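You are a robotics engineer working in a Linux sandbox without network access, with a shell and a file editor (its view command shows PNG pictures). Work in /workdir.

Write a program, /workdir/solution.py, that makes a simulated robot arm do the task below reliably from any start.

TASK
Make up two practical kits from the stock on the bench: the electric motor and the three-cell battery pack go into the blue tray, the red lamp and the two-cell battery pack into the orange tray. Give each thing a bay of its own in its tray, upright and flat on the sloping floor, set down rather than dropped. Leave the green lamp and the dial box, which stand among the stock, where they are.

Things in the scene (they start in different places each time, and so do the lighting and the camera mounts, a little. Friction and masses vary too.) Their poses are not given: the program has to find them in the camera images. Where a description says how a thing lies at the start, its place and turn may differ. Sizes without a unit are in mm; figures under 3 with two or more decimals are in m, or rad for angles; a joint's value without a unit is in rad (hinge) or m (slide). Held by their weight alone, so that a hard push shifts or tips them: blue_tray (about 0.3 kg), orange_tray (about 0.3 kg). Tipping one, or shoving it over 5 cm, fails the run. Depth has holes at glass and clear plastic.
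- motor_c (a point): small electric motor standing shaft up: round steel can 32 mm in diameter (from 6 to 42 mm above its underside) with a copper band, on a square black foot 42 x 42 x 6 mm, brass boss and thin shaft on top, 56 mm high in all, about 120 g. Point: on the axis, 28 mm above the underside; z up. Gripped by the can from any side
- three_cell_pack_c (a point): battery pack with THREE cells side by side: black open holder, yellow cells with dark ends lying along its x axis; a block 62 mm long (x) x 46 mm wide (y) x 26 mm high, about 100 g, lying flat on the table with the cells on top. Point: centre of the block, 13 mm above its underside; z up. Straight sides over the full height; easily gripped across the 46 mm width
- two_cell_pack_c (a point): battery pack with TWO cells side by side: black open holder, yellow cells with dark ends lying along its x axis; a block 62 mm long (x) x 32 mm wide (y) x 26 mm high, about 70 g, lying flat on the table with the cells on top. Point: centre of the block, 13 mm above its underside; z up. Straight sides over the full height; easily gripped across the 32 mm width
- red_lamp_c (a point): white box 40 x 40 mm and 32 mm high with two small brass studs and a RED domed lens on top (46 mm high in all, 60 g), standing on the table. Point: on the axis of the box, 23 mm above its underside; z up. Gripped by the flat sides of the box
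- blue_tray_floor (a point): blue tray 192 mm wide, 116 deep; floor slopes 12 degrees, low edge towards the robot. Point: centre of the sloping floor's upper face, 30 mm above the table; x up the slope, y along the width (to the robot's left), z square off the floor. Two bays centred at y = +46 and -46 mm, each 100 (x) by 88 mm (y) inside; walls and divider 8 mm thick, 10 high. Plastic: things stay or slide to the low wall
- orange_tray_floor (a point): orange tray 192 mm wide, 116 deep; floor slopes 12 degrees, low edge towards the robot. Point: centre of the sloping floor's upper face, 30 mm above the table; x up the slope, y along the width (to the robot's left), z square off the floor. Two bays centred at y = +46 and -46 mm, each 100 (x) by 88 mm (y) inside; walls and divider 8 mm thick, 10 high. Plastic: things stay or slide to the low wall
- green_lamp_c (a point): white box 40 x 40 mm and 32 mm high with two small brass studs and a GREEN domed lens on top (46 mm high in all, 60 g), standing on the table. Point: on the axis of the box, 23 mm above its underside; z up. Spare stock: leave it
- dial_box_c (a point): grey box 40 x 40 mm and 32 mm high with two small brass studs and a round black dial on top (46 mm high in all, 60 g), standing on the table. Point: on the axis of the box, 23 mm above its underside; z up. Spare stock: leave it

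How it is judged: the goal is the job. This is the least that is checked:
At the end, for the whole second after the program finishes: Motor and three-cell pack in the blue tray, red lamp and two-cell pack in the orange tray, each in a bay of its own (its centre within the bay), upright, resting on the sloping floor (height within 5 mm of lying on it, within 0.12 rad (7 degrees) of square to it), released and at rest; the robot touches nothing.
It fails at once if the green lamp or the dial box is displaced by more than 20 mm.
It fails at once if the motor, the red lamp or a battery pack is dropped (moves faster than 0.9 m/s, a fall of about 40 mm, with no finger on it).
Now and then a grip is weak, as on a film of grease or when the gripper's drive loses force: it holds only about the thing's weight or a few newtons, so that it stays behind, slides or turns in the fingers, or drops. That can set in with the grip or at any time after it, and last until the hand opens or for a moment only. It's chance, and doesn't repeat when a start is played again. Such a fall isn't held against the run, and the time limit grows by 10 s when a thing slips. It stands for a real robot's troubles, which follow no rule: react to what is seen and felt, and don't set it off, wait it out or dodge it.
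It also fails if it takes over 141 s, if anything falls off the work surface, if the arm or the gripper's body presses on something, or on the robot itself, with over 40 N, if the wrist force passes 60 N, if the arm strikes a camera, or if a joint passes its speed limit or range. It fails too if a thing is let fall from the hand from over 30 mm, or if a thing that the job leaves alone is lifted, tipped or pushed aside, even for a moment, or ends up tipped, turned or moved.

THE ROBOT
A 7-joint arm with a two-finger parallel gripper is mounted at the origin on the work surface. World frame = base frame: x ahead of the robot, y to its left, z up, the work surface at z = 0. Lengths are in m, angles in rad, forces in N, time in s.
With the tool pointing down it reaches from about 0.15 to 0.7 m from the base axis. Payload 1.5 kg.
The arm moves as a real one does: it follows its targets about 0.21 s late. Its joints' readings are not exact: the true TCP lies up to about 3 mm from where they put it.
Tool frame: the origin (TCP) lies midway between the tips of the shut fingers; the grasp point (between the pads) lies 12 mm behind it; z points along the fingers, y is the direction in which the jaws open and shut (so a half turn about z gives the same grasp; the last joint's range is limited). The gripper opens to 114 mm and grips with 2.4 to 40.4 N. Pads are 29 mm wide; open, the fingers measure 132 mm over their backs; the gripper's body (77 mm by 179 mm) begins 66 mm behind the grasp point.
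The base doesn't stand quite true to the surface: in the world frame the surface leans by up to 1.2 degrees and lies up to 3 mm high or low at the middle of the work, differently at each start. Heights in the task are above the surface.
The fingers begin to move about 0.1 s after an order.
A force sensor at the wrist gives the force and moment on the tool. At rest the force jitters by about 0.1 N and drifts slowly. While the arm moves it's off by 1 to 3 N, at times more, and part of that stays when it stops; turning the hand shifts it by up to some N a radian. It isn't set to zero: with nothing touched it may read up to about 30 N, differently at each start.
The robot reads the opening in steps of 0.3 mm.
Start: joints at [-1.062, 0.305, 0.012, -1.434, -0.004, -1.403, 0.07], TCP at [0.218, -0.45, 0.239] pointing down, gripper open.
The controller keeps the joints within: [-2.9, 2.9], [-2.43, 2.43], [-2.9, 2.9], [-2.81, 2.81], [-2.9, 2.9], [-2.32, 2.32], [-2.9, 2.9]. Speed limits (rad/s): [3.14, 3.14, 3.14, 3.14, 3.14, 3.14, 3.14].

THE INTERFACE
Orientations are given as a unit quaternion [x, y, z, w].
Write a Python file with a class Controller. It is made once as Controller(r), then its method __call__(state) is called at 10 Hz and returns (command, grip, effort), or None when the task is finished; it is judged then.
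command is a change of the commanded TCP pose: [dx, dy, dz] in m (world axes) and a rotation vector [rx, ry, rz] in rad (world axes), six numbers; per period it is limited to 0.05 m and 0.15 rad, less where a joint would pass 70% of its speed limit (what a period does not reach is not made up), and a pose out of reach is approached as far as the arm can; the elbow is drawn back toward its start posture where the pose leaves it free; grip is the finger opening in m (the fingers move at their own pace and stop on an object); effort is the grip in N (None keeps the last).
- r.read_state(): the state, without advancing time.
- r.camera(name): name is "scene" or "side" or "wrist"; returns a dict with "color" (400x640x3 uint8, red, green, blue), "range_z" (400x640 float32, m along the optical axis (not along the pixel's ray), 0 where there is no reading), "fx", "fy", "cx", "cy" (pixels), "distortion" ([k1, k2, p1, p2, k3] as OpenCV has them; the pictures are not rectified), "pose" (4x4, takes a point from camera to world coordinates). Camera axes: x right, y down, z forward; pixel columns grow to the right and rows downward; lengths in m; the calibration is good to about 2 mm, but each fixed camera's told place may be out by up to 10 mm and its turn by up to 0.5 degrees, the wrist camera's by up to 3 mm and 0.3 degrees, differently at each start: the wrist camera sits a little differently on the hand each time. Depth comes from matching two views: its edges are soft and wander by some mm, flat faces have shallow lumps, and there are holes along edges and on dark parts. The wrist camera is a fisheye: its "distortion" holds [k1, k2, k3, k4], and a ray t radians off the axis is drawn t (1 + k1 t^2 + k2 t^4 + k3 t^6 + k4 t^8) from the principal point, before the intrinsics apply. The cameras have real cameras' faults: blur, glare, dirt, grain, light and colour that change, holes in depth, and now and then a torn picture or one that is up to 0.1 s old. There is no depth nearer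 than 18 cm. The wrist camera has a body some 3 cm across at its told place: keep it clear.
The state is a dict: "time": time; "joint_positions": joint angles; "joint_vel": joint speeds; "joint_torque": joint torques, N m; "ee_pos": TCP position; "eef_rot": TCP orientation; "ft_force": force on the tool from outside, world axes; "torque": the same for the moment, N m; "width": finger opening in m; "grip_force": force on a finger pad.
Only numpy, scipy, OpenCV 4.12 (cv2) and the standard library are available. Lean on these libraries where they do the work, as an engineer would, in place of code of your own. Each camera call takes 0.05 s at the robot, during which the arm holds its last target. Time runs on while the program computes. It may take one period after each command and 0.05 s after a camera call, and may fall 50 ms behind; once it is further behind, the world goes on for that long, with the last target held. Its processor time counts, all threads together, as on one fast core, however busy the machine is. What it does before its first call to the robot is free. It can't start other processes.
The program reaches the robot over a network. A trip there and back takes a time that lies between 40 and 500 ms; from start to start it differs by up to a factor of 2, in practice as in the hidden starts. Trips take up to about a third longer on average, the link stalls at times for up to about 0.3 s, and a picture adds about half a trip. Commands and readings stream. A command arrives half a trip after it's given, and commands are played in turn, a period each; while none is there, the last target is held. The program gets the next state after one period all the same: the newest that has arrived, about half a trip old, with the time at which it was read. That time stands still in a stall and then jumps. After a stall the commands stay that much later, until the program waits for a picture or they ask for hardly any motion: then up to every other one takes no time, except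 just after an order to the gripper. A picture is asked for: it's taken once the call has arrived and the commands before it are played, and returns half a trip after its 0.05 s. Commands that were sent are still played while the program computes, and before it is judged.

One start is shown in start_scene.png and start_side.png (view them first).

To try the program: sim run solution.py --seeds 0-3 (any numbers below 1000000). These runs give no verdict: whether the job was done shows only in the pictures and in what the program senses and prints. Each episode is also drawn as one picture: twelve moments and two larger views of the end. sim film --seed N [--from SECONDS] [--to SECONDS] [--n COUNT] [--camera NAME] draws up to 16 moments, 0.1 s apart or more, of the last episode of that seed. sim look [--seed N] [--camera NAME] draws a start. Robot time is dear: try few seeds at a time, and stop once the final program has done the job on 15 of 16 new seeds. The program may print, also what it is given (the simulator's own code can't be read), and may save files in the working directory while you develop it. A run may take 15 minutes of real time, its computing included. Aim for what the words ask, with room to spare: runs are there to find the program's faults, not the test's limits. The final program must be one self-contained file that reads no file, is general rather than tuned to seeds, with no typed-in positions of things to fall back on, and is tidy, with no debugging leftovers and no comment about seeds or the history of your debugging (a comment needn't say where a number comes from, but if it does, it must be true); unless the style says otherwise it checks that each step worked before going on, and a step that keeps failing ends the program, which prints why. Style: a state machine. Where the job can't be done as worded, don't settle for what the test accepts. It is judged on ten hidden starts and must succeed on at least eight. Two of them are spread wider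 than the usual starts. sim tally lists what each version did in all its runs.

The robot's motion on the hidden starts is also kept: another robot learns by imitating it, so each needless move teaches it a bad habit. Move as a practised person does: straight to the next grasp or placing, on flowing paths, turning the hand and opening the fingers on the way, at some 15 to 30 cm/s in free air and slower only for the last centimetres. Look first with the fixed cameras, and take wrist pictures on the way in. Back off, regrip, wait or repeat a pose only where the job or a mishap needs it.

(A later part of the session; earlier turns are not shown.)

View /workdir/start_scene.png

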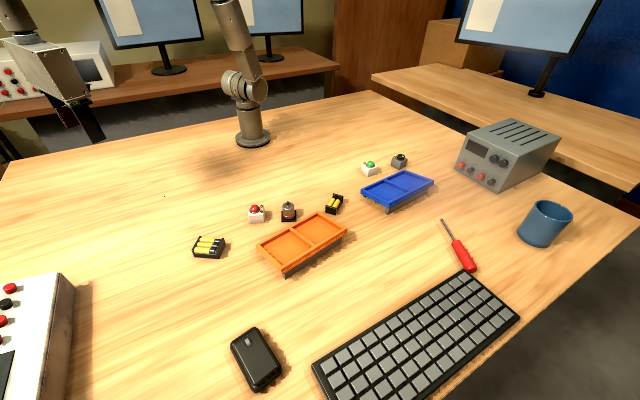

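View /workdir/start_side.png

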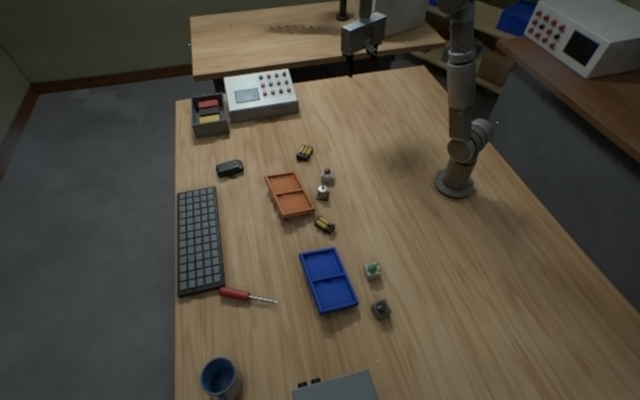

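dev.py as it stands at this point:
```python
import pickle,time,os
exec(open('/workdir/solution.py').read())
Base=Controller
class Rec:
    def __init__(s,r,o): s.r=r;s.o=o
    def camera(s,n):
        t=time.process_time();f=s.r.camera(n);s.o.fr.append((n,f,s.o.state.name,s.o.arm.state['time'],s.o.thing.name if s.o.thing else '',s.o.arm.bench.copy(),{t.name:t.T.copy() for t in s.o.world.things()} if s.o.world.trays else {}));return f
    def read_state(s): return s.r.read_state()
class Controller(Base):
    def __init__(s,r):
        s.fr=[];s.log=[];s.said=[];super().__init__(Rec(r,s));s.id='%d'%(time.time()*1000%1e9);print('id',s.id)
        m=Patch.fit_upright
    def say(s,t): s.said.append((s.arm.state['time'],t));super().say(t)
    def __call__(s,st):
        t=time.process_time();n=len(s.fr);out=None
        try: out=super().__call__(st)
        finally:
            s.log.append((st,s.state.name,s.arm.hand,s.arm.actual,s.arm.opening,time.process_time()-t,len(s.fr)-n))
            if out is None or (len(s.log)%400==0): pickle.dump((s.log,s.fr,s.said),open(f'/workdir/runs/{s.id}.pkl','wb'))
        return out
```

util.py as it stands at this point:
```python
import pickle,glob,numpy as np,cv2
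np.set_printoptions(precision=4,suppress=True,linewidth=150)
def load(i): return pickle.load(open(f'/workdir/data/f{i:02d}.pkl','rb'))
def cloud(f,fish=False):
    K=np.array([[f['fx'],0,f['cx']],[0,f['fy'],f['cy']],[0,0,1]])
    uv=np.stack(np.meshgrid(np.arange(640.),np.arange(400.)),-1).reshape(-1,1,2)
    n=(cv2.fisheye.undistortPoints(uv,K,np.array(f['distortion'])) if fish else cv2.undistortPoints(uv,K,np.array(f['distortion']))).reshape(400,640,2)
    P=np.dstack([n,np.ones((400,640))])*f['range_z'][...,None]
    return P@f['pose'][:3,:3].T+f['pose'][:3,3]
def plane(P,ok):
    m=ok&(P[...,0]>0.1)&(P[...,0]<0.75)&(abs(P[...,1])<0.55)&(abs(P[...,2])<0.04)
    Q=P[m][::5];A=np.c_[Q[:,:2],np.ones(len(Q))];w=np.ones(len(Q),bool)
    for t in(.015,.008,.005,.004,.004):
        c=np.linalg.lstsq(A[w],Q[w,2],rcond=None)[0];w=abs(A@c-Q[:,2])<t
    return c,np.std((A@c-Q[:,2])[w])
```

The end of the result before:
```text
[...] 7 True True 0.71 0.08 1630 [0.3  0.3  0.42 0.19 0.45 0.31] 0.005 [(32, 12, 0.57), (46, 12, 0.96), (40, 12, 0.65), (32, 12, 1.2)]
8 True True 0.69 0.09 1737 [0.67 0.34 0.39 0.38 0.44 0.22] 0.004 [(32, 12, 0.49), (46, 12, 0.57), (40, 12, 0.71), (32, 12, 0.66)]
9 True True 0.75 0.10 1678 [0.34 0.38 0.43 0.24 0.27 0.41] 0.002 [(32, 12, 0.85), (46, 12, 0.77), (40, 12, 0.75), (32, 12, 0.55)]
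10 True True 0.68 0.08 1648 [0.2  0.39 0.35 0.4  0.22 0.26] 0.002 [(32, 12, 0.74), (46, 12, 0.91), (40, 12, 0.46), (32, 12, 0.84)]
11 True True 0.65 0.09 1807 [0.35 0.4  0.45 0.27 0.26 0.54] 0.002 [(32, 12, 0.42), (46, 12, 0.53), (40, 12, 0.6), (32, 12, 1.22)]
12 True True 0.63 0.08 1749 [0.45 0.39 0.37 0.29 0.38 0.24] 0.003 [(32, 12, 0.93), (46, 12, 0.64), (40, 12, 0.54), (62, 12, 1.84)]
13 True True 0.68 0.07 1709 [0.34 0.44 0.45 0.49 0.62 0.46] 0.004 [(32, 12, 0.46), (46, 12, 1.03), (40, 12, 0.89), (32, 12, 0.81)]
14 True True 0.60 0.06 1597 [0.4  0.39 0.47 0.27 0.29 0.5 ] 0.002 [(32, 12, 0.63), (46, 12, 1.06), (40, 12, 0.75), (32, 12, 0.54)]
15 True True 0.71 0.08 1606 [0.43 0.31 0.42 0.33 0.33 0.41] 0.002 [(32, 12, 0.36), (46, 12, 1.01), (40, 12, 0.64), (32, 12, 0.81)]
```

```bash
cd /workdir; sim run dev.py --seeds 0-2
```

```text
seed 0: ran (9.65 s, 0.15 s of it while the program computed)
  peaks (forces smoothed over 0.04 s; joint_speed as a share of its limit): {'wrist_N': 2.86, 'joint_speed': 0.26}
  printed:
    id 217764050
       6.7 s  motor: the blue tray is not seen below it
       7.1 s  motor: the blue tray is not seen below it
       7.3 s  motor: the blue tray is not seen below it
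       7.6 s  motor: the blue tray is not seen below it
       7.9 s  motor: the blue tray is not seen below it
       8.2 s  stopping: motor: the blue tray is not seen below it, 6 times
seed 1: ran (36.09 s, 0.15 s of it while the program computed)
  peaks (forces smoothed over 0.04 s; joint_speed as a share of its limit): {'wrist_N': 9.34, 'joint_speed': 0.37}
  printed:
    id 217763995
       9.4 s  red lamp: stands in the orange tray
      18.1 s  three-cell pack: stands in the blue tray
      25.8 s  two-cell pack: stands in the orange tray
      34.5 s  motor: stands in the blue tray
      34.5 s  both kits are made up
seed 2: ran (34.83 s, 0.12 s of it while the program computed)
  peaks (forces smoothed over 0.04 s; joint_speed as a share of its limit): {'wrist_N': 8.49, 'joint_speed': 0.39}
  printed:
    id 217764065
       8.8 s  red lamp: stands in the orange tray
      17.2 s  two-cell pack: stands in the orange tray
      25.5 s  three-cell pack: stands in the blue tray
      33.3 s  motor: stands in the blue tray
      33.3 s  both kits are made up
seed 0 drawn, picture: /workdir/pics/film_21_0.png
seed 1 drawn, picture: /workdir/pics/film_21_1.png
seed 2 drawn, picture: /workdir/pics/film_21_2.png
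3 run
```

```bash
cd /workdir; cat > show.py <<'E'
from util import *
import sys
log,fr,said=pickle.load(open(f'runs/{sys.argv[1]}.pkl','rb'));a,b=map(float,sys.argv[2:4])
for st,s,h,act,op,cpu,n in log:
    if a<=st['time']<=b: print('%.2f %-8s'%(st['time'],s),(h[:3,3]*1e3).round(1),((act-h)[:3,3]*1e3).round(1),'op %.0f w %.1f g %.1f'%(op*1e3,st['width']*1e3,st['grip_force']),st['ft_force'].round(1),'cpu %.0f'%(cpu*1e3),'PIC'*n)
E
cat > pics.py <<'E'
from util import *
import sys
log,fr,said=pickle.load(open(f'runs/{sys.argv[1]}.pkl','rb'));a,b=map(float,sys.argv[2:4]);R=[]
for n,f,s,t,name,bench,w in fr:
    if a<=t<=b:
        P=cloud(f,n=='wrist');c,_=plane(P,f['range_z']>0);z=P[...,2]-P[...,:2]@c[:2]-c[2]
        c=cv2.applyColorMap(np.clip((z+.01)/.1*255,0,255).astype('uint8'),cv2.COLORMAP_TURBO);c[f['range_z']==0]=0
        im=np.hstack([((f['color'][...,::-1]/255)**.7*255).astype('uint8'),c]);cv2.putText(im,f'{t:.1f} {s} {name}',(10,390),0,.8,(0,255,255),2);R.append(im)
R=R[:12]
if len(R)>4:
    R+=[R[0]*0]*(len(R)%2);R=[cv2.resize(np.hstack(R[k:k+2]),None,fx=.75,fy=.75) for k in range(0,len(R),2)]
cv2.imwrite('m.png',np.vstack(R))
E
python3 show.py 217763995 0 18.2; python3 pics.py 217764050 1 7; cp m.png m2.png;python3 pics.py 217763995 1 40
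```

View /workdir/m2.png

View /workdir/m.png

```text
0.00 APPROACH [ 220.6 -448.1  237.3] [-1.7 -2.4  1. ] op 64 w 114.2 g 0.0 [  2.2 -13.2  -6.1] cpu 958 PICPIC
0.64 APPROACH [ 225.4 -441.2  234.5] [-6.2 -9.2  3.9] op 64 w 114.2 g 0.0 [  2.6 -12.9  -6.1] cpu 0 
0.74 APPROACH [ 233.4 -429.8  229.8] [-14.1 -20.5   8.6] op 64 w 114.2 g 0.0 [  2.7 -12.9  -6.1] cpu 0 
0.84 APPROACH [ 244.2 -414.4  223.4] [-24.8 -35.9  15.4] op 64 w 108.9 g 0.0 [  2.4 -13.   -6.1] cpu 0 
0.94 APPROACH [ 257.1 -395.9  215.7] [-35.6 -52.5  23.1] op 64 w 98.4 g 0.0 [  2.2 -13.   -5.8] cpu 1 
1.04 APPROACH [ 269.9 -377.6  208.2] [-44.8 -63.9  27.4] op 64 w 87.2 g 0.0 [  1.9 -13.6  -5.1] cpu 0 
1.14 APPROACH [ 282.  -360.3  201. ] [-49.9 -70.3  29.7] op 64 w 76.0 g 0.0 [  1.4 -13.2  -6.8] cpu 0 
1.24 APPROACH [ 293.7 -343.5  194.1] [-50.7 -72.4  30.6] op 64 w 66.1 g 0.0 [  2.3 -13.2  -6.1] cpu 0 
1.34 APPROACH [ 305.1 -327.2  187.3] [-50.  -72.   30.6] op 64 w 64.2 g 0.0 [  3.4 -12.7  -5.4] cpu 0 
1.44 APPROACH [ 316.4 -311.1  180.7] [-48.8 -70.7  30.2] op 64 w 64.2 g 0.0 [  4.7 -11.9  -6.9] cpu 0 
1.54 APPROACH [ 327.6 -295.   174. ] [-48.  -69.6  29.8] op 64 w 64.2 g 0.0 [  3.  -12.2  -5.8] cpu 1 
1.64 APPROACH [ 339.  -278.7  167.2] [-47.6 -69.   29.6] op 64 w 64.2 g 0.0 [  2.5 -10.6  -6.7] cpu 1 
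1.74 APPROACH [ 350.7 -262.   160.3] [-47.8 -69.2  29.7] op 64 w 64.2 g 0.0 [  2.7 -11.5  -6.8] cpu 0 
1.84 APPROACH [ 362.9 -244.6  153.1] [-48.6 -70.3  30.2] op 64 w 64.2 g 0.0 [  3.9 -11.2  -4.3] cpu 0 
1.94 APPROACH [ 375.6 -226.3  145.6] [-50.1 -72.3  31. ] op 64 w 64.2 g 0.0 [  5.2 -10.1  -6.6] cpu 0 
2.04 APPROACH [ 388.6 -207.8  137.9] [-51.6 -74.4  31.9] op 64 w 64.2 g 0.0 [  3.4 -10.8  -5.8] cpu 0 
2.14 APPROACH [ 399.3 -192.4  131.5] [-50.7 -73.1  32. ] op 64 w 64.2 g 0.0 [ 4.1 -9.2 -6.5] cpu 0 
2.24 APPROACH [ 407.3 -181.   126.8] [-46.9 -67.3  31. ] op 64 w 64.2 g 0.0 [ 5.5 -9.7 -6.5] cpu 0 
2.34 APPROACH [ 412.1 -174.1  124. ] [-40.4 -56.3  27. ] op 64 w 64.2 g 0.0 [ 4.  -9.6 -5.7] cpu 0 
2.44 APPROACH [ 413.8 -171.7  123. ] [-30.  -41.2  20.9] op 64 w 64.2 g 0.0 [  3.6 -10.6  -6. ] cpu 0 
2.54 LOCATE   [ 413.8 -171.7  123. ] [-18.7 -24.5  14.7] op 64 w 64.2 g 0.0 [ 4.  -9.3 -6.1] cpu 0 
2.64 LOCATE   [ 413.8 -171.7  123. ] [ -9.9 -11.8   9.8] op 64 w 64.2 g 0.0 [ 4.7 -9.2 -5.7] cpu 0 
2.74 LOCATE   [ 413.8 -171.7  123. ] [-4.4 -3.8  5.7] op 64 w 64.2 g 0.0 [ 4.1 -9.4 -5.4] cpu 0 
2.84 LOCATE   [ 413.8 -171.7  123. ] [-1.7 -0.8  3. ] op 64 w 64.2 g 0.0 [ 4.4 -9.5 -6.1] cpu 0 
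2.94 LOCATE   [ 413.8 -171.7  123. ] [-1.5 -0.3  1.2] op 64 w 64.2 g 0.0 [ 3.8 -9.8 -5.9] cpu 0 
3.04 GRASP    [ 411.4 -171.7  117.6] [-1.6  0.1  2.2] op 64 w 64.2 g 0.0 [ 4.1 -9.8 -6.2] cpu 119 PIC
3.37 GRASP    [ 416.1 -172.   111.1] [-7.1 -0.7  8.4] op 64 w 64.2 g 0.0 [ 4.  -9.7 -6.1] cpu 0 
3.47 GRASP    [ 423.1 -172.4   99.7] [-13.6  -0.2  20. ] op 64 w 64.2 g 0.0 [ 4.1 -9.7 -5.9] cpu 0 
3.57 GRASP    [ 429.8 -172.8   82.3] [-19.5   1.   36.9] op 64 w 64.2 g 0.0 [ 3.9 -9.6 -6.4] cpu 0 
3.67 GRASP    [ 434.5 -173.1   59.6] [-21.4   1.5  56.8] op 64 w 64.2 g 0.0 [ 3.6 -9.5 -6.1] cpu 0 
3.77 GRASP    [ 436.2 -173.2   39.8] [-18.5   1.7  70.2] op 64 w 64.2 g 0.0 [ 4.1 -9.3 -5.9] cpu 0 
3.87 GRASP    [ 436.5 -173.3   25.4] [-12.5   1.6  73.6] op 64 w 64.2 g 0.0 [ 3.8 -9.5 -6.2] cpu 0 
3.97 GRASP    [ 436.5 -173.3   16.4] [-5.7  0.8 67. ] op 64 w 64.2 g 0.0 [ 3.6 -9.4 -7.6] cpu 2 
4.07 GRASP    [ 436.5 -173.3   10.7] [ 2.6 -0.5 54.8] op 64 w 64.2 g 0.0 [ 5.7 -9.4 -6. ] cpu 2 
4.17 GRASP    [ 436.5 -173.3    8. ] [ 4.4 -0.3 39.4] op 64 w 64.2 g 0.0 [ 4.  -9.7 -6.5] cpu 1 
4.27 GRASP    [ 436.5 -173.3    8. ] [ 5.5 -0.4 24.9] op 0 w 64.2 g 0.0 [  4.8 -10.   -6.3] cpu 0 
4.37 GRASP    [ 436.5 -173.3    8. ] [ 4.8 -0.2 14.2] op 0 w 64.2 g 0.0 [  4.7 -10.   -5.3] cpu 0 
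4.47 GRASP    [ 436.5 -173.3    8. ] [ 3.4 -0.2  7.1] op 0 w 64.2 g 0.0 [ 4.3 -9.6 -6.5] cpu 0 
4.57 GRASP    [ 436.5 -173.3    8. ] [ 2.5 -0.1  3.2] op 0 w 58.6 g 0.0 [ 4.4 -9.7 -6.2] cpu 0 
4.67 GRASP    [ 436.5 -173.3    8. ] [ 2.1 -0.   1.6] op 0 w 48.0 g 0.0 [  4.2 -10.   -6.2] cpu 0 
4.77 CARRY    [ 436.5 -173.3   10.9] [ 1.9 -0.1 -1.7] op 0 w 40.5 g 19.6 [ 4.3 -9.6 -4.4] cpu 3 
4.87 CARRY    [ 436.5 -173.3   19.2] [  1.9  -0.1 -10.1] op 0 w 40.5 g 19.6 [ 4.9 -9.9 -2. ] cpu 0 
4.97 CARRY    [ 436.6 -173.2   33.2] [  1.9  -0.2 -24.1] op 0 w 40.5 g 19.6 [  5.3 -10.2  -0.6] cpu 0 
5.07 CARRY    [ 437.2 -170.5   52.5] [  0.6  -2.5 -43.4] op 0 w 40.5 g 19.6 [  5.1 -10.3  -3.4] cpu 0 
5.17 CARRY    [ 439.8 -159.3   74.5] [ -5.2 -12.4 -65. ] op 0 w 40.5 g 19.6 [ 4.1 -9.9 -7.4] cpu 0 
5.27 CARRY    [ 444.7 -138.3   90.4] [-11.9 -32.9 -73.8] op 0 w 40.5 g 19.6 [ 4.1 -9.7 -8. ] cpu 0 
5.37 CARRY    [ 450.5 -113.6   98.4] [-15.3 -57.8 -68.1] op 0 w 40.5 g 19.6 [  3.8 -10.3  -7.3] cpu 1 
5.47 CARRY    [456.5 -87.9 101.5] [-19.1 -79.9 -53.6] op 0 w 40.5 g 19.6 [  3.7 -10.3  -6.8] cpu 0 
5.57 CARRY    [462.5 -62.2 101.9] [-22.2 -95.7 -35.7] op 0 w 40.5 g 19.6 [ 5.8 -9.9 -5.7] cpu 0 
5.67 CARRY    [468.5 -36.6 101.9] [ -24.  -105.1  -20.7] op 0 w 40.5 g 19.6 [  4.3 -10.9  -6.4] cpu 0 
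5.77 CARRY    [474.6 -10.9 101.9] [ -24.8 -108.6   -9.9] op 0 w 40.5 g 19.6 [ 3.4 -9.7 -6. ] cpu 0 
5.87 CARRY    [480.6  14.8 101.9] [ -23.3 -108.5   -4.1] op 0 w 40.5 g 19.6 [  4.6 -10.   -6.1] cpu 0 
5.97 CARRY    [486.6  40.6 101.9] [ -23.7 -108.5   -1.9] op 0 w 40.5 g 19.6 [  2.9 -10.1  -6.9] cpu 0 
6.07 CARRY    [492.3  64.8 101.9] [ -23.6 -107.1   -1. ] op 0 w 40.5 g 19.6 [  4.4 -10.7  -5. ] cpu 0 
6.17 CARRY    [496.7  83.7 101.9] [ -22.2 -100.5   -0.7] op 0 w 40.5 g 19.6 [ 4.3 -9.9 -6.2] cpu 1 
6.27 CARRY    [499.9  97.3 101.9] [-19.5 -88.4  -0.6] op 0 w 40.5 g 19.6 [ 3.7 -9.7 -5.2] cpu 0 
6.37 CARRY    [501.8 105.4 101.9] [-15.6 -71.    0.4] op 0 w 40.5 g 19.6 [ 3.1 -9.2 -6.8] cpu 0 
6.47 CARRY    [502.5 108.2 101.9] [-13.2 -50.9   0.4] op 0 w 40.5 g 19.6 [ 3.1 -9.4 -6.6] cpu 0 
6.57 SET_DOWN [503.  108.4  99.9] [-10.1 -31.9   2.9] op 0 w 40.5 g 19.6 [ 3.1 -8.9 -5.8] cpu 68 PIC
6.89 SET_DOWN [504.7 108.9  92. ] [-3.4 -2.2 10.9] op 0 w 40.5 g 19.6 [ 3.5 -9.7 -6.1] cpu 0 
6.99 SET_DOWN [507.5 109.5  79. ] [-5.2 -2.  23.8] op 0 w 40.5 g 19.6 [ 3.5 -9.5 -5.9] cpu 1 
7.09 SET_DOWN [511.  109.8  62.2] [-7.9 -2.  39.7] op 0 w 40.5 g 19.6 [ 3.4 -9.6 -5.7] cpu 0 
7.19 SET_DOWN [513.7 109.7  49.5] [-8.7 -1.3 49.4] op 0 w 40.5 g 19.6 [ 2.9 -9.4 -5.7] cpu 0 
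7.29 SET_DOWN [515.3 109.6  42.2] [-6.5  0.1 50.7] op 0 w 40.5 g 19.6 [  3.8 -10.3  -5.3] cpu 0 
7.39 SET_DOWN [515.9 109.5  39.3] [-5.1  0.6 41.3] op 0 w 40.5 g 19.6 [  3.  -10.2  -5.9] cpu 0 
7.49 SET_DOWN [516.4 109.4  37. ] [-3.2  0.8 30. ] op 0 w 40.5 g 19.6 [ 3.7 -9.9 -5.5] cpu 0 
7.59 SET_DOWN [516.9 109.4  34.6] [-1.7  0.8 20.5] op 0 w 40.5 g 19.6 [ 3.3 -9.6 -6.4] cpu 0 
7.69 SET_DOWN [517.3 109.3  32.8] [-1.1  0.6 14. ] op 0 w 40.5 g 19.6 [  3.3 -10.   -6.1] cpu 0 
7.79 SET_DOWN [517.3 109.3  32.8] [-0.1  0.4  9.1] op 0 w 40.5 g 19.6 [ 3.1 -9.9 -5.5] cpu 0 
7.89 SET_DOWN [517.3 109.3  32.8] [0.4 0.4 5.8] op 0 w 40.5 g 19.6 [ 3.5 -9.5 -6. ] cpu 0 
7.99 SET_DOWN [517.3 109.3  32.8] [0.8 0.4 3.2] op 0 w 40.5 g 19.6 [ 3.5 -9.4 -5.4] cpu 0 
8.09 SET_DOWN [516.9 109.4  34.7] [1.5 0.4 0.3] op 0 w 40.5 g 19.6 [ 1.4 -9.   1. ] cpu 0 
8.19 RELEASE  [516.9 109.4  34.7] [1.5 0.4 0.3] op 52 w 40.5 g 19.6 [ 0.7 -8.8  3.4] cpu 0 
8.29 RELEASE  [516.9 109.4  34.7] [1.5 0.4 0.3] op 52 w 40.5 g 19.6 [ 0.9 -8.9  4. ] cpu 0 
8.39 RELEASE  [516.9 109.4  34.7] [1.5 0.4 0.3] op 52 w 40.5 g 19.6 [ 2.6 -9.1  1. ] cpu 0 
8.49 RELEASE  [516.3 109.5  37.6] [ 0.6 -0.  -3.7] op 52 w 45.7 g 0.0 [ 2.9 -9.5 -5.7] cpu 3 
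8.59 RELEASE  [514.4 109.7  46.2] [  1.8  -0.5 -12.7] op 52 w 51.7 g 0.0 [ 3.1 -9.4 -5.7] cpu 0 
8.69 RELEASE  [511.3 110.   60.5] [  5.3  -0.8 -26.8] op 52 w 52.3 g 0.0 [ 3.5 -9.5 -5.6] cpu 0 
8.79 RELEASE  [506.3 110.5  80.3] [ 10.4  -1.2 -45.9] op 52 w 52.3 g 0.0 [ 3.8 -9.3 -5.5] cpu 0 
8.89 RELEASE  [498.4 111.4 103.8] [ 16.8  -2.2 -67.7] op 52 w 52.3 g 0.0 [ 3.2 -9.9 -6.5] cpu 0 
8.99 RELEASE  [489.6 112.4 122.3] [ 24.3  -2.9 -77.6] op 52 w 52.3 g 0.0 [ 3.6 -9.8 -6.3] cpu 0 
9.09 RELEASE  [481.3 113.3 134.3] [ 30.2  -3.3 -75.3] op 52 w 52.3 g 0.0 [ 3.4 -9.6 -6.4] cpu 1 
9.19 RELEASE  [475.6 113.9 140.9] [ 31.4  -3.3 -63.4] op 52 w 52.3 g 0.0 [ 4.  -9.7 -5. ] cpu 0 
9.29 RELEASE  [473.6 114.1 143.1] [ 27.   -2.6 -45.5] op 52 w 52.3 g 0.0 [ 4.1 -8.9 -5.3] cpu 0 
9.39 APPROACH [471.8 116.1 142.5] [ 21.2  -3.6 -27.6] op 70 w 52.3 g 0.0 [ 3.  -9.6 -5.7] cpu 139 PIC
9.72 APPROACH [467.3 121.3 141.4] [10.2 -6.6  0.1] op 70 w 52.3 g 0.0 [ 3.5 -9.5 -5.2] cpu 0 
9.82 APPROACH [461.9 127.5 140.1] [ 14.6 -12.8   2.8] op 70 w 52.3 g 0.0 [ 3.6 -9.6 -5.2] cpu 0 
9.92 APPROACH [456.3 134.  138.7] [ 19.6 -18.6   4.8] op 70 w 57.9 g 0.0 [ 3.6 -9.6 -5.4] cpu 0 
10.02 APPROACH [450.4 140.8 137.3] [ 23.  -24.    5.6] op 70 w 67.4 g 0.0 [ 3.7 -9.3 -5.6] cpu 0 
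10.12 APPROACH [444.8 147.2 136. ] [ 24.9 -27.7   6. ] op 70 w 69.7 g 0.0 [  4.  -10.7  -4.9] cpu 0 
10.22 APPROACH [439.6 153.1 134.7] [ 25.1 -27.4   6.1] op 70 w 70.1 g 0.0 [  4.  -10.5  -4.7] cpu 0 
10.32 APPROACH [434.7 158.8 133.5] [ 24.2 -26.3   6.6] op 70 w 70.1 g 0.0 [  4.7 -11.   -5.4] cpu 0 
10.42 APPROACH [429.8 164.4 132.4] [ 21.5 -24.8   6.4] op 70 w 70.1 g 0.0 [  3.  -10.4  -5.8] cpu 0 
10.52 APPROACH [424.8 170.1 131.2] [ 20.6 -24.6   6.1] op 70 w 70.1 g 0.0 [  4.  -12.1  -6. ] cpu 0 
10.62 APPROACH [419.7 176.  129.9] [ 20.5 -24.5   6.2] op 70 w 70.1 g 0.0 [  4.3 -11.4  -6.2] cpu 0 
10.72 APPROACH [414.1 182.4 128.6] [ 21.1 -25.2   6.4] op 70 w 70.1 g 0.0 [  3.  -12.   -5.3] cpu 0 
10.82 APPROACH [408.2 189.2 127.2] [ 22.1 -26.3   6.6] op 70 w 70.1 g 0.0 [  2.3 -11.2  -5.9] cpu 0 
10.92 APPROACH [402.5 195.7 125.8] [ 22.8 -27.    6.8] op 70 w 70.1 g 0.0 [  3.6 -12.   -5.2] cpu 0 
11.02 APPROACH [397.1 201.9 124.5] [ 23.  -27.3   6.8] op 70 w 70.1 g 0.0 [  2.4 -13.   -5.7] cpu 0 
11.12 APPROACH [392.6 207.1 123.4] [ 22.1 -26.1   6.6] op 70 w 70.1 g 0.0 [  2.9 -13.2  -5.5] cpu 1 
11.22 APPROACH [390.8 209.1 123. ] [ 18.3 -21.6   5.7] op 70 w 70.1 g 0.0 [  2.3 -12.6  -5.7] cpu 0 
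11.32 GRASP    [390.9 208.2 120.4] [ 12.6 -14.2   6.8] op 70 w 70.1 g 0.0 [  1.9 -11.7  -5.7] cpu 145 PIC
11.64 GRASP    [391.3 205.4 112.9] [ 2.5  2.  12.5] op 70 w 70.1 g 0.0 [  1.7 -13.8  -6.1] cpu 1 
11.74 GRASP    [391.8 201.4 100.3] [ 1.3  7.1 24.4] op 70 w 70.1 g 0.0 [  1.9 -13.6  -6. ] cpu 1 
11.84 GRASP    [392.2 197.6  82. ] [ 0.7 11.5 41.6] op 70 w 70.1 g 0.0 [  1.7 -13.8  -5.4] cpu 2 
11.94 GRASP    [392.5 195.1  59.1] [ 0.4 14.  60.8] op 70 w 70.1 g 0.0 [  1.9 -13.5  -5.4] cpu 1 
12.04 GRASP    [392.7 194.1  39.6] [ 0.3 12.4 72.7] op 70 w 70.1 g 0.0 [  2.2 -13.2  -5.6] cpu 0 
12.14 GRASP    [392.7 194.   25.3] [ 0.7  9.1 74.6] op 70 w 70.1 g 0.0 [  1.9 -12.8  -5.9] cpu 0 
12.24 GRASP    [392.7 194.   16.3] [ 1.2  5.8 66.6] op 70 w 70.1 g 0.0 [  1.6 -13.2  -5.2] cpu 0 
12.34 GRASP    [392.7 194.   10.7] [ 1.3  3.3 53. ] op 70 w 70.1 g 0.0 [  2.5 -14.1  -6.4] cpu 0 
12.44 GRASP    [392.7 194.    8. ] [ 1.2  1.8 37.7] op 70 w 70.1 g 0.0 [  2.1 -13.9  -6.2] cpu 0 
12.54 GRASP    [392.7 194.    8. ] [ 1.   1.  23.3] op 0 w 70.1 g 0.0 [  1.3 -13.4  -5.9] cpu 0 
12.64 GRASP    [392.7 194.    8. ] [ 0.9  0.6 13. ] op 0 w 70.1 g 0.0 [  1.8 -13.5  -6. ] cpu 0 
12.74 GRASP    [392.7 194.    8. ] [1.  0.5 6.3] op 0 w 70.1 g 0.0 [  1.3 -13.9  -5.7] cpu 0 
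12.84 GRASP    [392.7 194.    8. ] [1.1 0.4 2.8] op 0 w 64.5 g 0.0 [  1.9 -13.3  -6.1] cpu 0 
12.94 GRASP    [392.7 194.    8. ] [1.1 0.5 1.4] op 0 w 54.0 g 0.0 [  1.9 -13.3  -6. ] cpu 0 
13.04 CARRY    [392.7 194.   10.8] [ 0.9  0.5 -2. ] op 0 w 46.1 g 20.0 [  1.4 -13.6  -5. ] cpu 5 
13.14 CARRY    [392.7 194.   19. ] [  0.9   0.5 -10.2] op 0 w 46.1 g 20.0 [  0.8 -13.5  -1.9] cpu 0 
13.24 CARRY    [392.7 194.   32.7] [  0.9   0.5 -23.9] op 0 w 46.1 g 20.0 [  0.1 -13.7   0.1] cpu 0 
13.34 CARRY    [393.5 192.7  51.8] [  0.1   1.8 -43. ] op 0 w 46.1 g 20.0 [  0.3 -13.3   0.4] cpu 0 
13.44 CARRY    [397.4 186.   75.1] [ -3.8   8.2 -65.5] op 0 w 46.1 g 20.0 [  2.  -13.3  -7.9] cpu 0 
13.54 CARRY    [406.4 171.1  95.1] [-16.7  20.9 -78.4] op 0 w 46.1 g 20.0 [  0.6 -13.9  -7.1] cpu 0 
13.64 CARRY    [418.5 150.9 107.1] [-26.8  42.2 -77. ] op 0 w 46.1 g 20.0 [  1.9 -13.3  -7.8] cpu 0 
13.74 CARRY    [431.9 128.6 112.5] [-37.3  63.7 -64.8] op 0 w 46.1 g 20.0 [  2.1 -13.6  -6.5] cpu 0 
13.84 CARRY    [445.4 106.  114. ] [-46.7  80.1 -46.6] op 0 w 46.1 g 20.0 [  1.8 -12.9  -7.6] cpu 0 
13.94 CARRY    [459.   83.4 114. ] [-51.7  89.9 -28.8] op 0 w 46.1 g 20.0 [  1.2 -12.5  -6.4] cpu 0 
14.04 CARRY    [472.5  60.9 114. ] [-54.3  94.6 -16. ] op 0 w 46.1 g 20.0 [  1.8 -13.7  -5.7] cpu 0 
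14.14 CARRY    [486.   38.4 114. ] [-56.3  96.3  -8.6] op 0 w 46.1 g 20.0 [  1.8 -13.   -6.1] cpu 0 
14.24 CARRY    [499.5  16.  114. ] [-57.8  96.7  -4.6] op 0 w 46.1 g 20.0 [  1.2 -13.6  -5.4] cpu 0 
14.34 CARRY    [513.   -6.6 114. ] [-57.6  97.   -1.4] op 0 w 46.1 g 20.0 [  0.9 -13.4  -5.7] cpu 0 
14.44 CARRY    [526.6 -29.2 114. ] [-57.8  97.5  -0.2] op 0 w 46.1 g 20.0 [  1.  -12.8  -7.5] cpu 0 
14.54 CARRY    [540.2 -51.9 113.7] [-58.1  98.    0.3] op 0 w 46.1 g 20.0 [  1.1 -12.9  -6.8] cpu 2 
14.64 CARRY    [552.9 -72.9 113.1] [-57.4  96.7   1.1] op 0 w 46.1 g 20.0 [  1.3 -13.2  -6.2] cpu 1 
14.74 CARRY    [562.9 -89.1 112. ] [-53.9  90.6   2.2] op 0 w 46.1 g 20.0 [  0.9 -13.7  -6.4] cpu 0 
14.84 CARRY    [ 570.2 -100.7  110.5] [-47.8  78.4   3.8] op 0 w 46.1 g 20.0 [  1.  -13.3  -6. ] cpu 0 
14.94 CARRY    [ 574.5 -106.8  107.6] [-39.   61.1   6.5] op 0 w 46.1 g 20.0 [  0.4 -14.3  -7.3] cpu 0 
15.04 CARRY    [ 575.2 -107.1  105. ] [-28.   38.8   8.5] op 0 w 46.1 g 20.0 [  1.  -15.2  -6.5] cpu 0 
15.14 SET_DOWN [ 575.8 -107.   102.4] [-18.2  22.2  10.1] op 0 w 46.1 g 20.0 [  1.1 -14.2  -6.5] cpu 58 PIC
15.47 SET_DOWN [ 577.5 -106.7   94.6] [-3.9  0.9 11.6] op 0 w 46.1 g 20.0 [  0.7 -13.9  -6.8] cpu 1 
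15.57 SET_DOWN [ 580.3 -106.3   81.9] [-5.2  0.2 23.7] op 0 w 46.1 g 20.0 [  0.6 -13.6  -6.8] cpu 0 
15.67 SET_DOWN [ 583.8 -105.8   65.4] [-7.7 -0.2 39.2] op 0 w 46.1 g 20.0 [  0.3 -13.5  -6.8] cpu 0 
15.77 SET_DOWN [ 586.5 -105.5   52.8] [-8.  -0.5 49.3] op 0 w 46.1 g 20.0 [  0.6 -13.1  -7.1] cpu 0 
15.87 SET_DOWN [ 588.  -105.4   45.4] [-6.2 -0.8 50.5] op 0 w 46.1 g 20.0 [  0.7 -14.   -5.9] cpu 0 
15.97 SET_DOWN [ 588.7 -105.3   42.5] [-5.2 -0.5 41. ] op 0 w 46.1 g 20.0 [  0.7 -14.   -5.9] cpu 1 
16.07 SET_DOWN [ 589.1 -105.3   40.2] [-3.9 -0.2 29.3] op 0 w 46.1 g 20.0 [  0.4 -14.1  -7.8] cpu 2 
16.17 SET_DOWN [ 589.6 -105.3   37.9] [-2.6  0.  19.6] op 0 w 46.1 g 20.0 [  0.6 -12.8  -6.8] cpu 0 
16.27 SET_DOWN [ 590.  -105.2   36.1] [-1.7  0.1 13.5] op 0 w 46.1 g 20.0 [  1.  -12.9  -7.2] cpu 0 
16.37 SET_DOWN [ 590.  -105.2   36.1] [-0.6  0.1  8.8] op 0 w 46.1 g 20.0 [  0.7 -13.6  -6.8] cpu 0 
16.47 SET_DOWN [ 590.  -105.2   36.1] [0.2 0.1 5.6] op 0 w 46.1 g 20.0 [  0.8 -13.5  -7.1] cpu 0 
16.57 SET_DOWN [ 590.  -105.2   36.1] [0.7 0.2 3.1] op 0 w 46.1 g 20.0 [  0.6 -13.6  -6.9] cpu 0 
16.67 SET_DOWN [ 590.  -105.2   36.1] [1.  0.2 1.8] op 0 w 46.1 g 20.0 [  0.2 -13.6  -5.2] cpu 0 
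16.77 SET_DOWN [ 589.7 -105.3   37.6] [1.7 0.1 0.4] op 0 w 46.1 g 20.0 [ -0.6 -13.2  -2.1] cpu 0 
16.87 RELEASE  [ 589.7 -105.3   37.6] [1.7 0.1 0.3] op 58 w 46.1 g 20.0 [ -1.7 -12.9   1. ] cpu 0 
16.97 RELEASE  [ 589.7 -105.3   37.6] [ 2.  -0.   0.3] op 58 w 46.1 g 20.0 [ -1.7 -13.1   2.4] cpu 0 
17.07 RELEASE  [ 589.7 -105.3   37.6] [ 2.2 -0.   0.3] op 58 w 46.1 g 20.0 [ -2.  -12.9   2.7] cpu 0 
17.17 RELEASE  [ 589.1 -105.3   40.5] [ 1.7  0.5 -3.9] op 58 w 51.3 g 0.0 [ -0.8 -13.   -5.6] cpu 6 
17.27 RELEASE  [ 587.3 -105.5   49.1] [  3.5   0.5 -12.8] op 58 w 57.2 g 0.0 [  0.3 -13.8  -5.8] cpu 0 
17.37 RELEASE  [ 584.2 -105.7   63.4] [  6.5   0.7 -27.4] op 58 w 57.9 g 0.0 [  1.3 -13.9  -6.4] cpu 0 
17.47 RELEASE  [ 579.9 -105.2   83.4] [ 10.1   0.3 -47.4] op 58 w 57.9 g 0.0 [  1.3 -13.6  -6.4] cpu 2 
17.57 RELEASE  [ 574.6 -102.8  107.5] [ 14.2  -2.  -68. ] op 58 w 57.9 g 0.0 [  1.  -13.4  -6.5] cpu 0 
17.67 RELEASE  [570.  -98.4 127. ] [ 15.7  -6.4 -79.4] op 58 w 57.9 g 0.0 [  1.1 -13.9  -6.5] cpu 0 
17.77 RELEASE  [566.7 -93.  140.2] [ 15.9 -11.7 -78.9] op 58 w 57.9 g 0.0 [  0.4 -13.7  -6.5] cpu 0 
17.87 RELEASE  [564.8 -88.8 147.6] [ 14.7 -15.5 -67.3] op 58 w 57.9 g 0.0 [  1.9 -13.6  -5.8] cpu 1 
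17.97 RELEASE  [564.1 -87.4 150.1] [ 11.4 -15.  -49.1] op 58 w 57.9 g 0.0 [  1.5 -13.4  -5.9] cpu 0 
18.07 APPROACH [562.6 -85.3 149.4] [  9.1 -13.6 -30.1] op 56 w 57.9 g 0.0 [  1.4 -13.   -5.1] cpu 129 PIC
```

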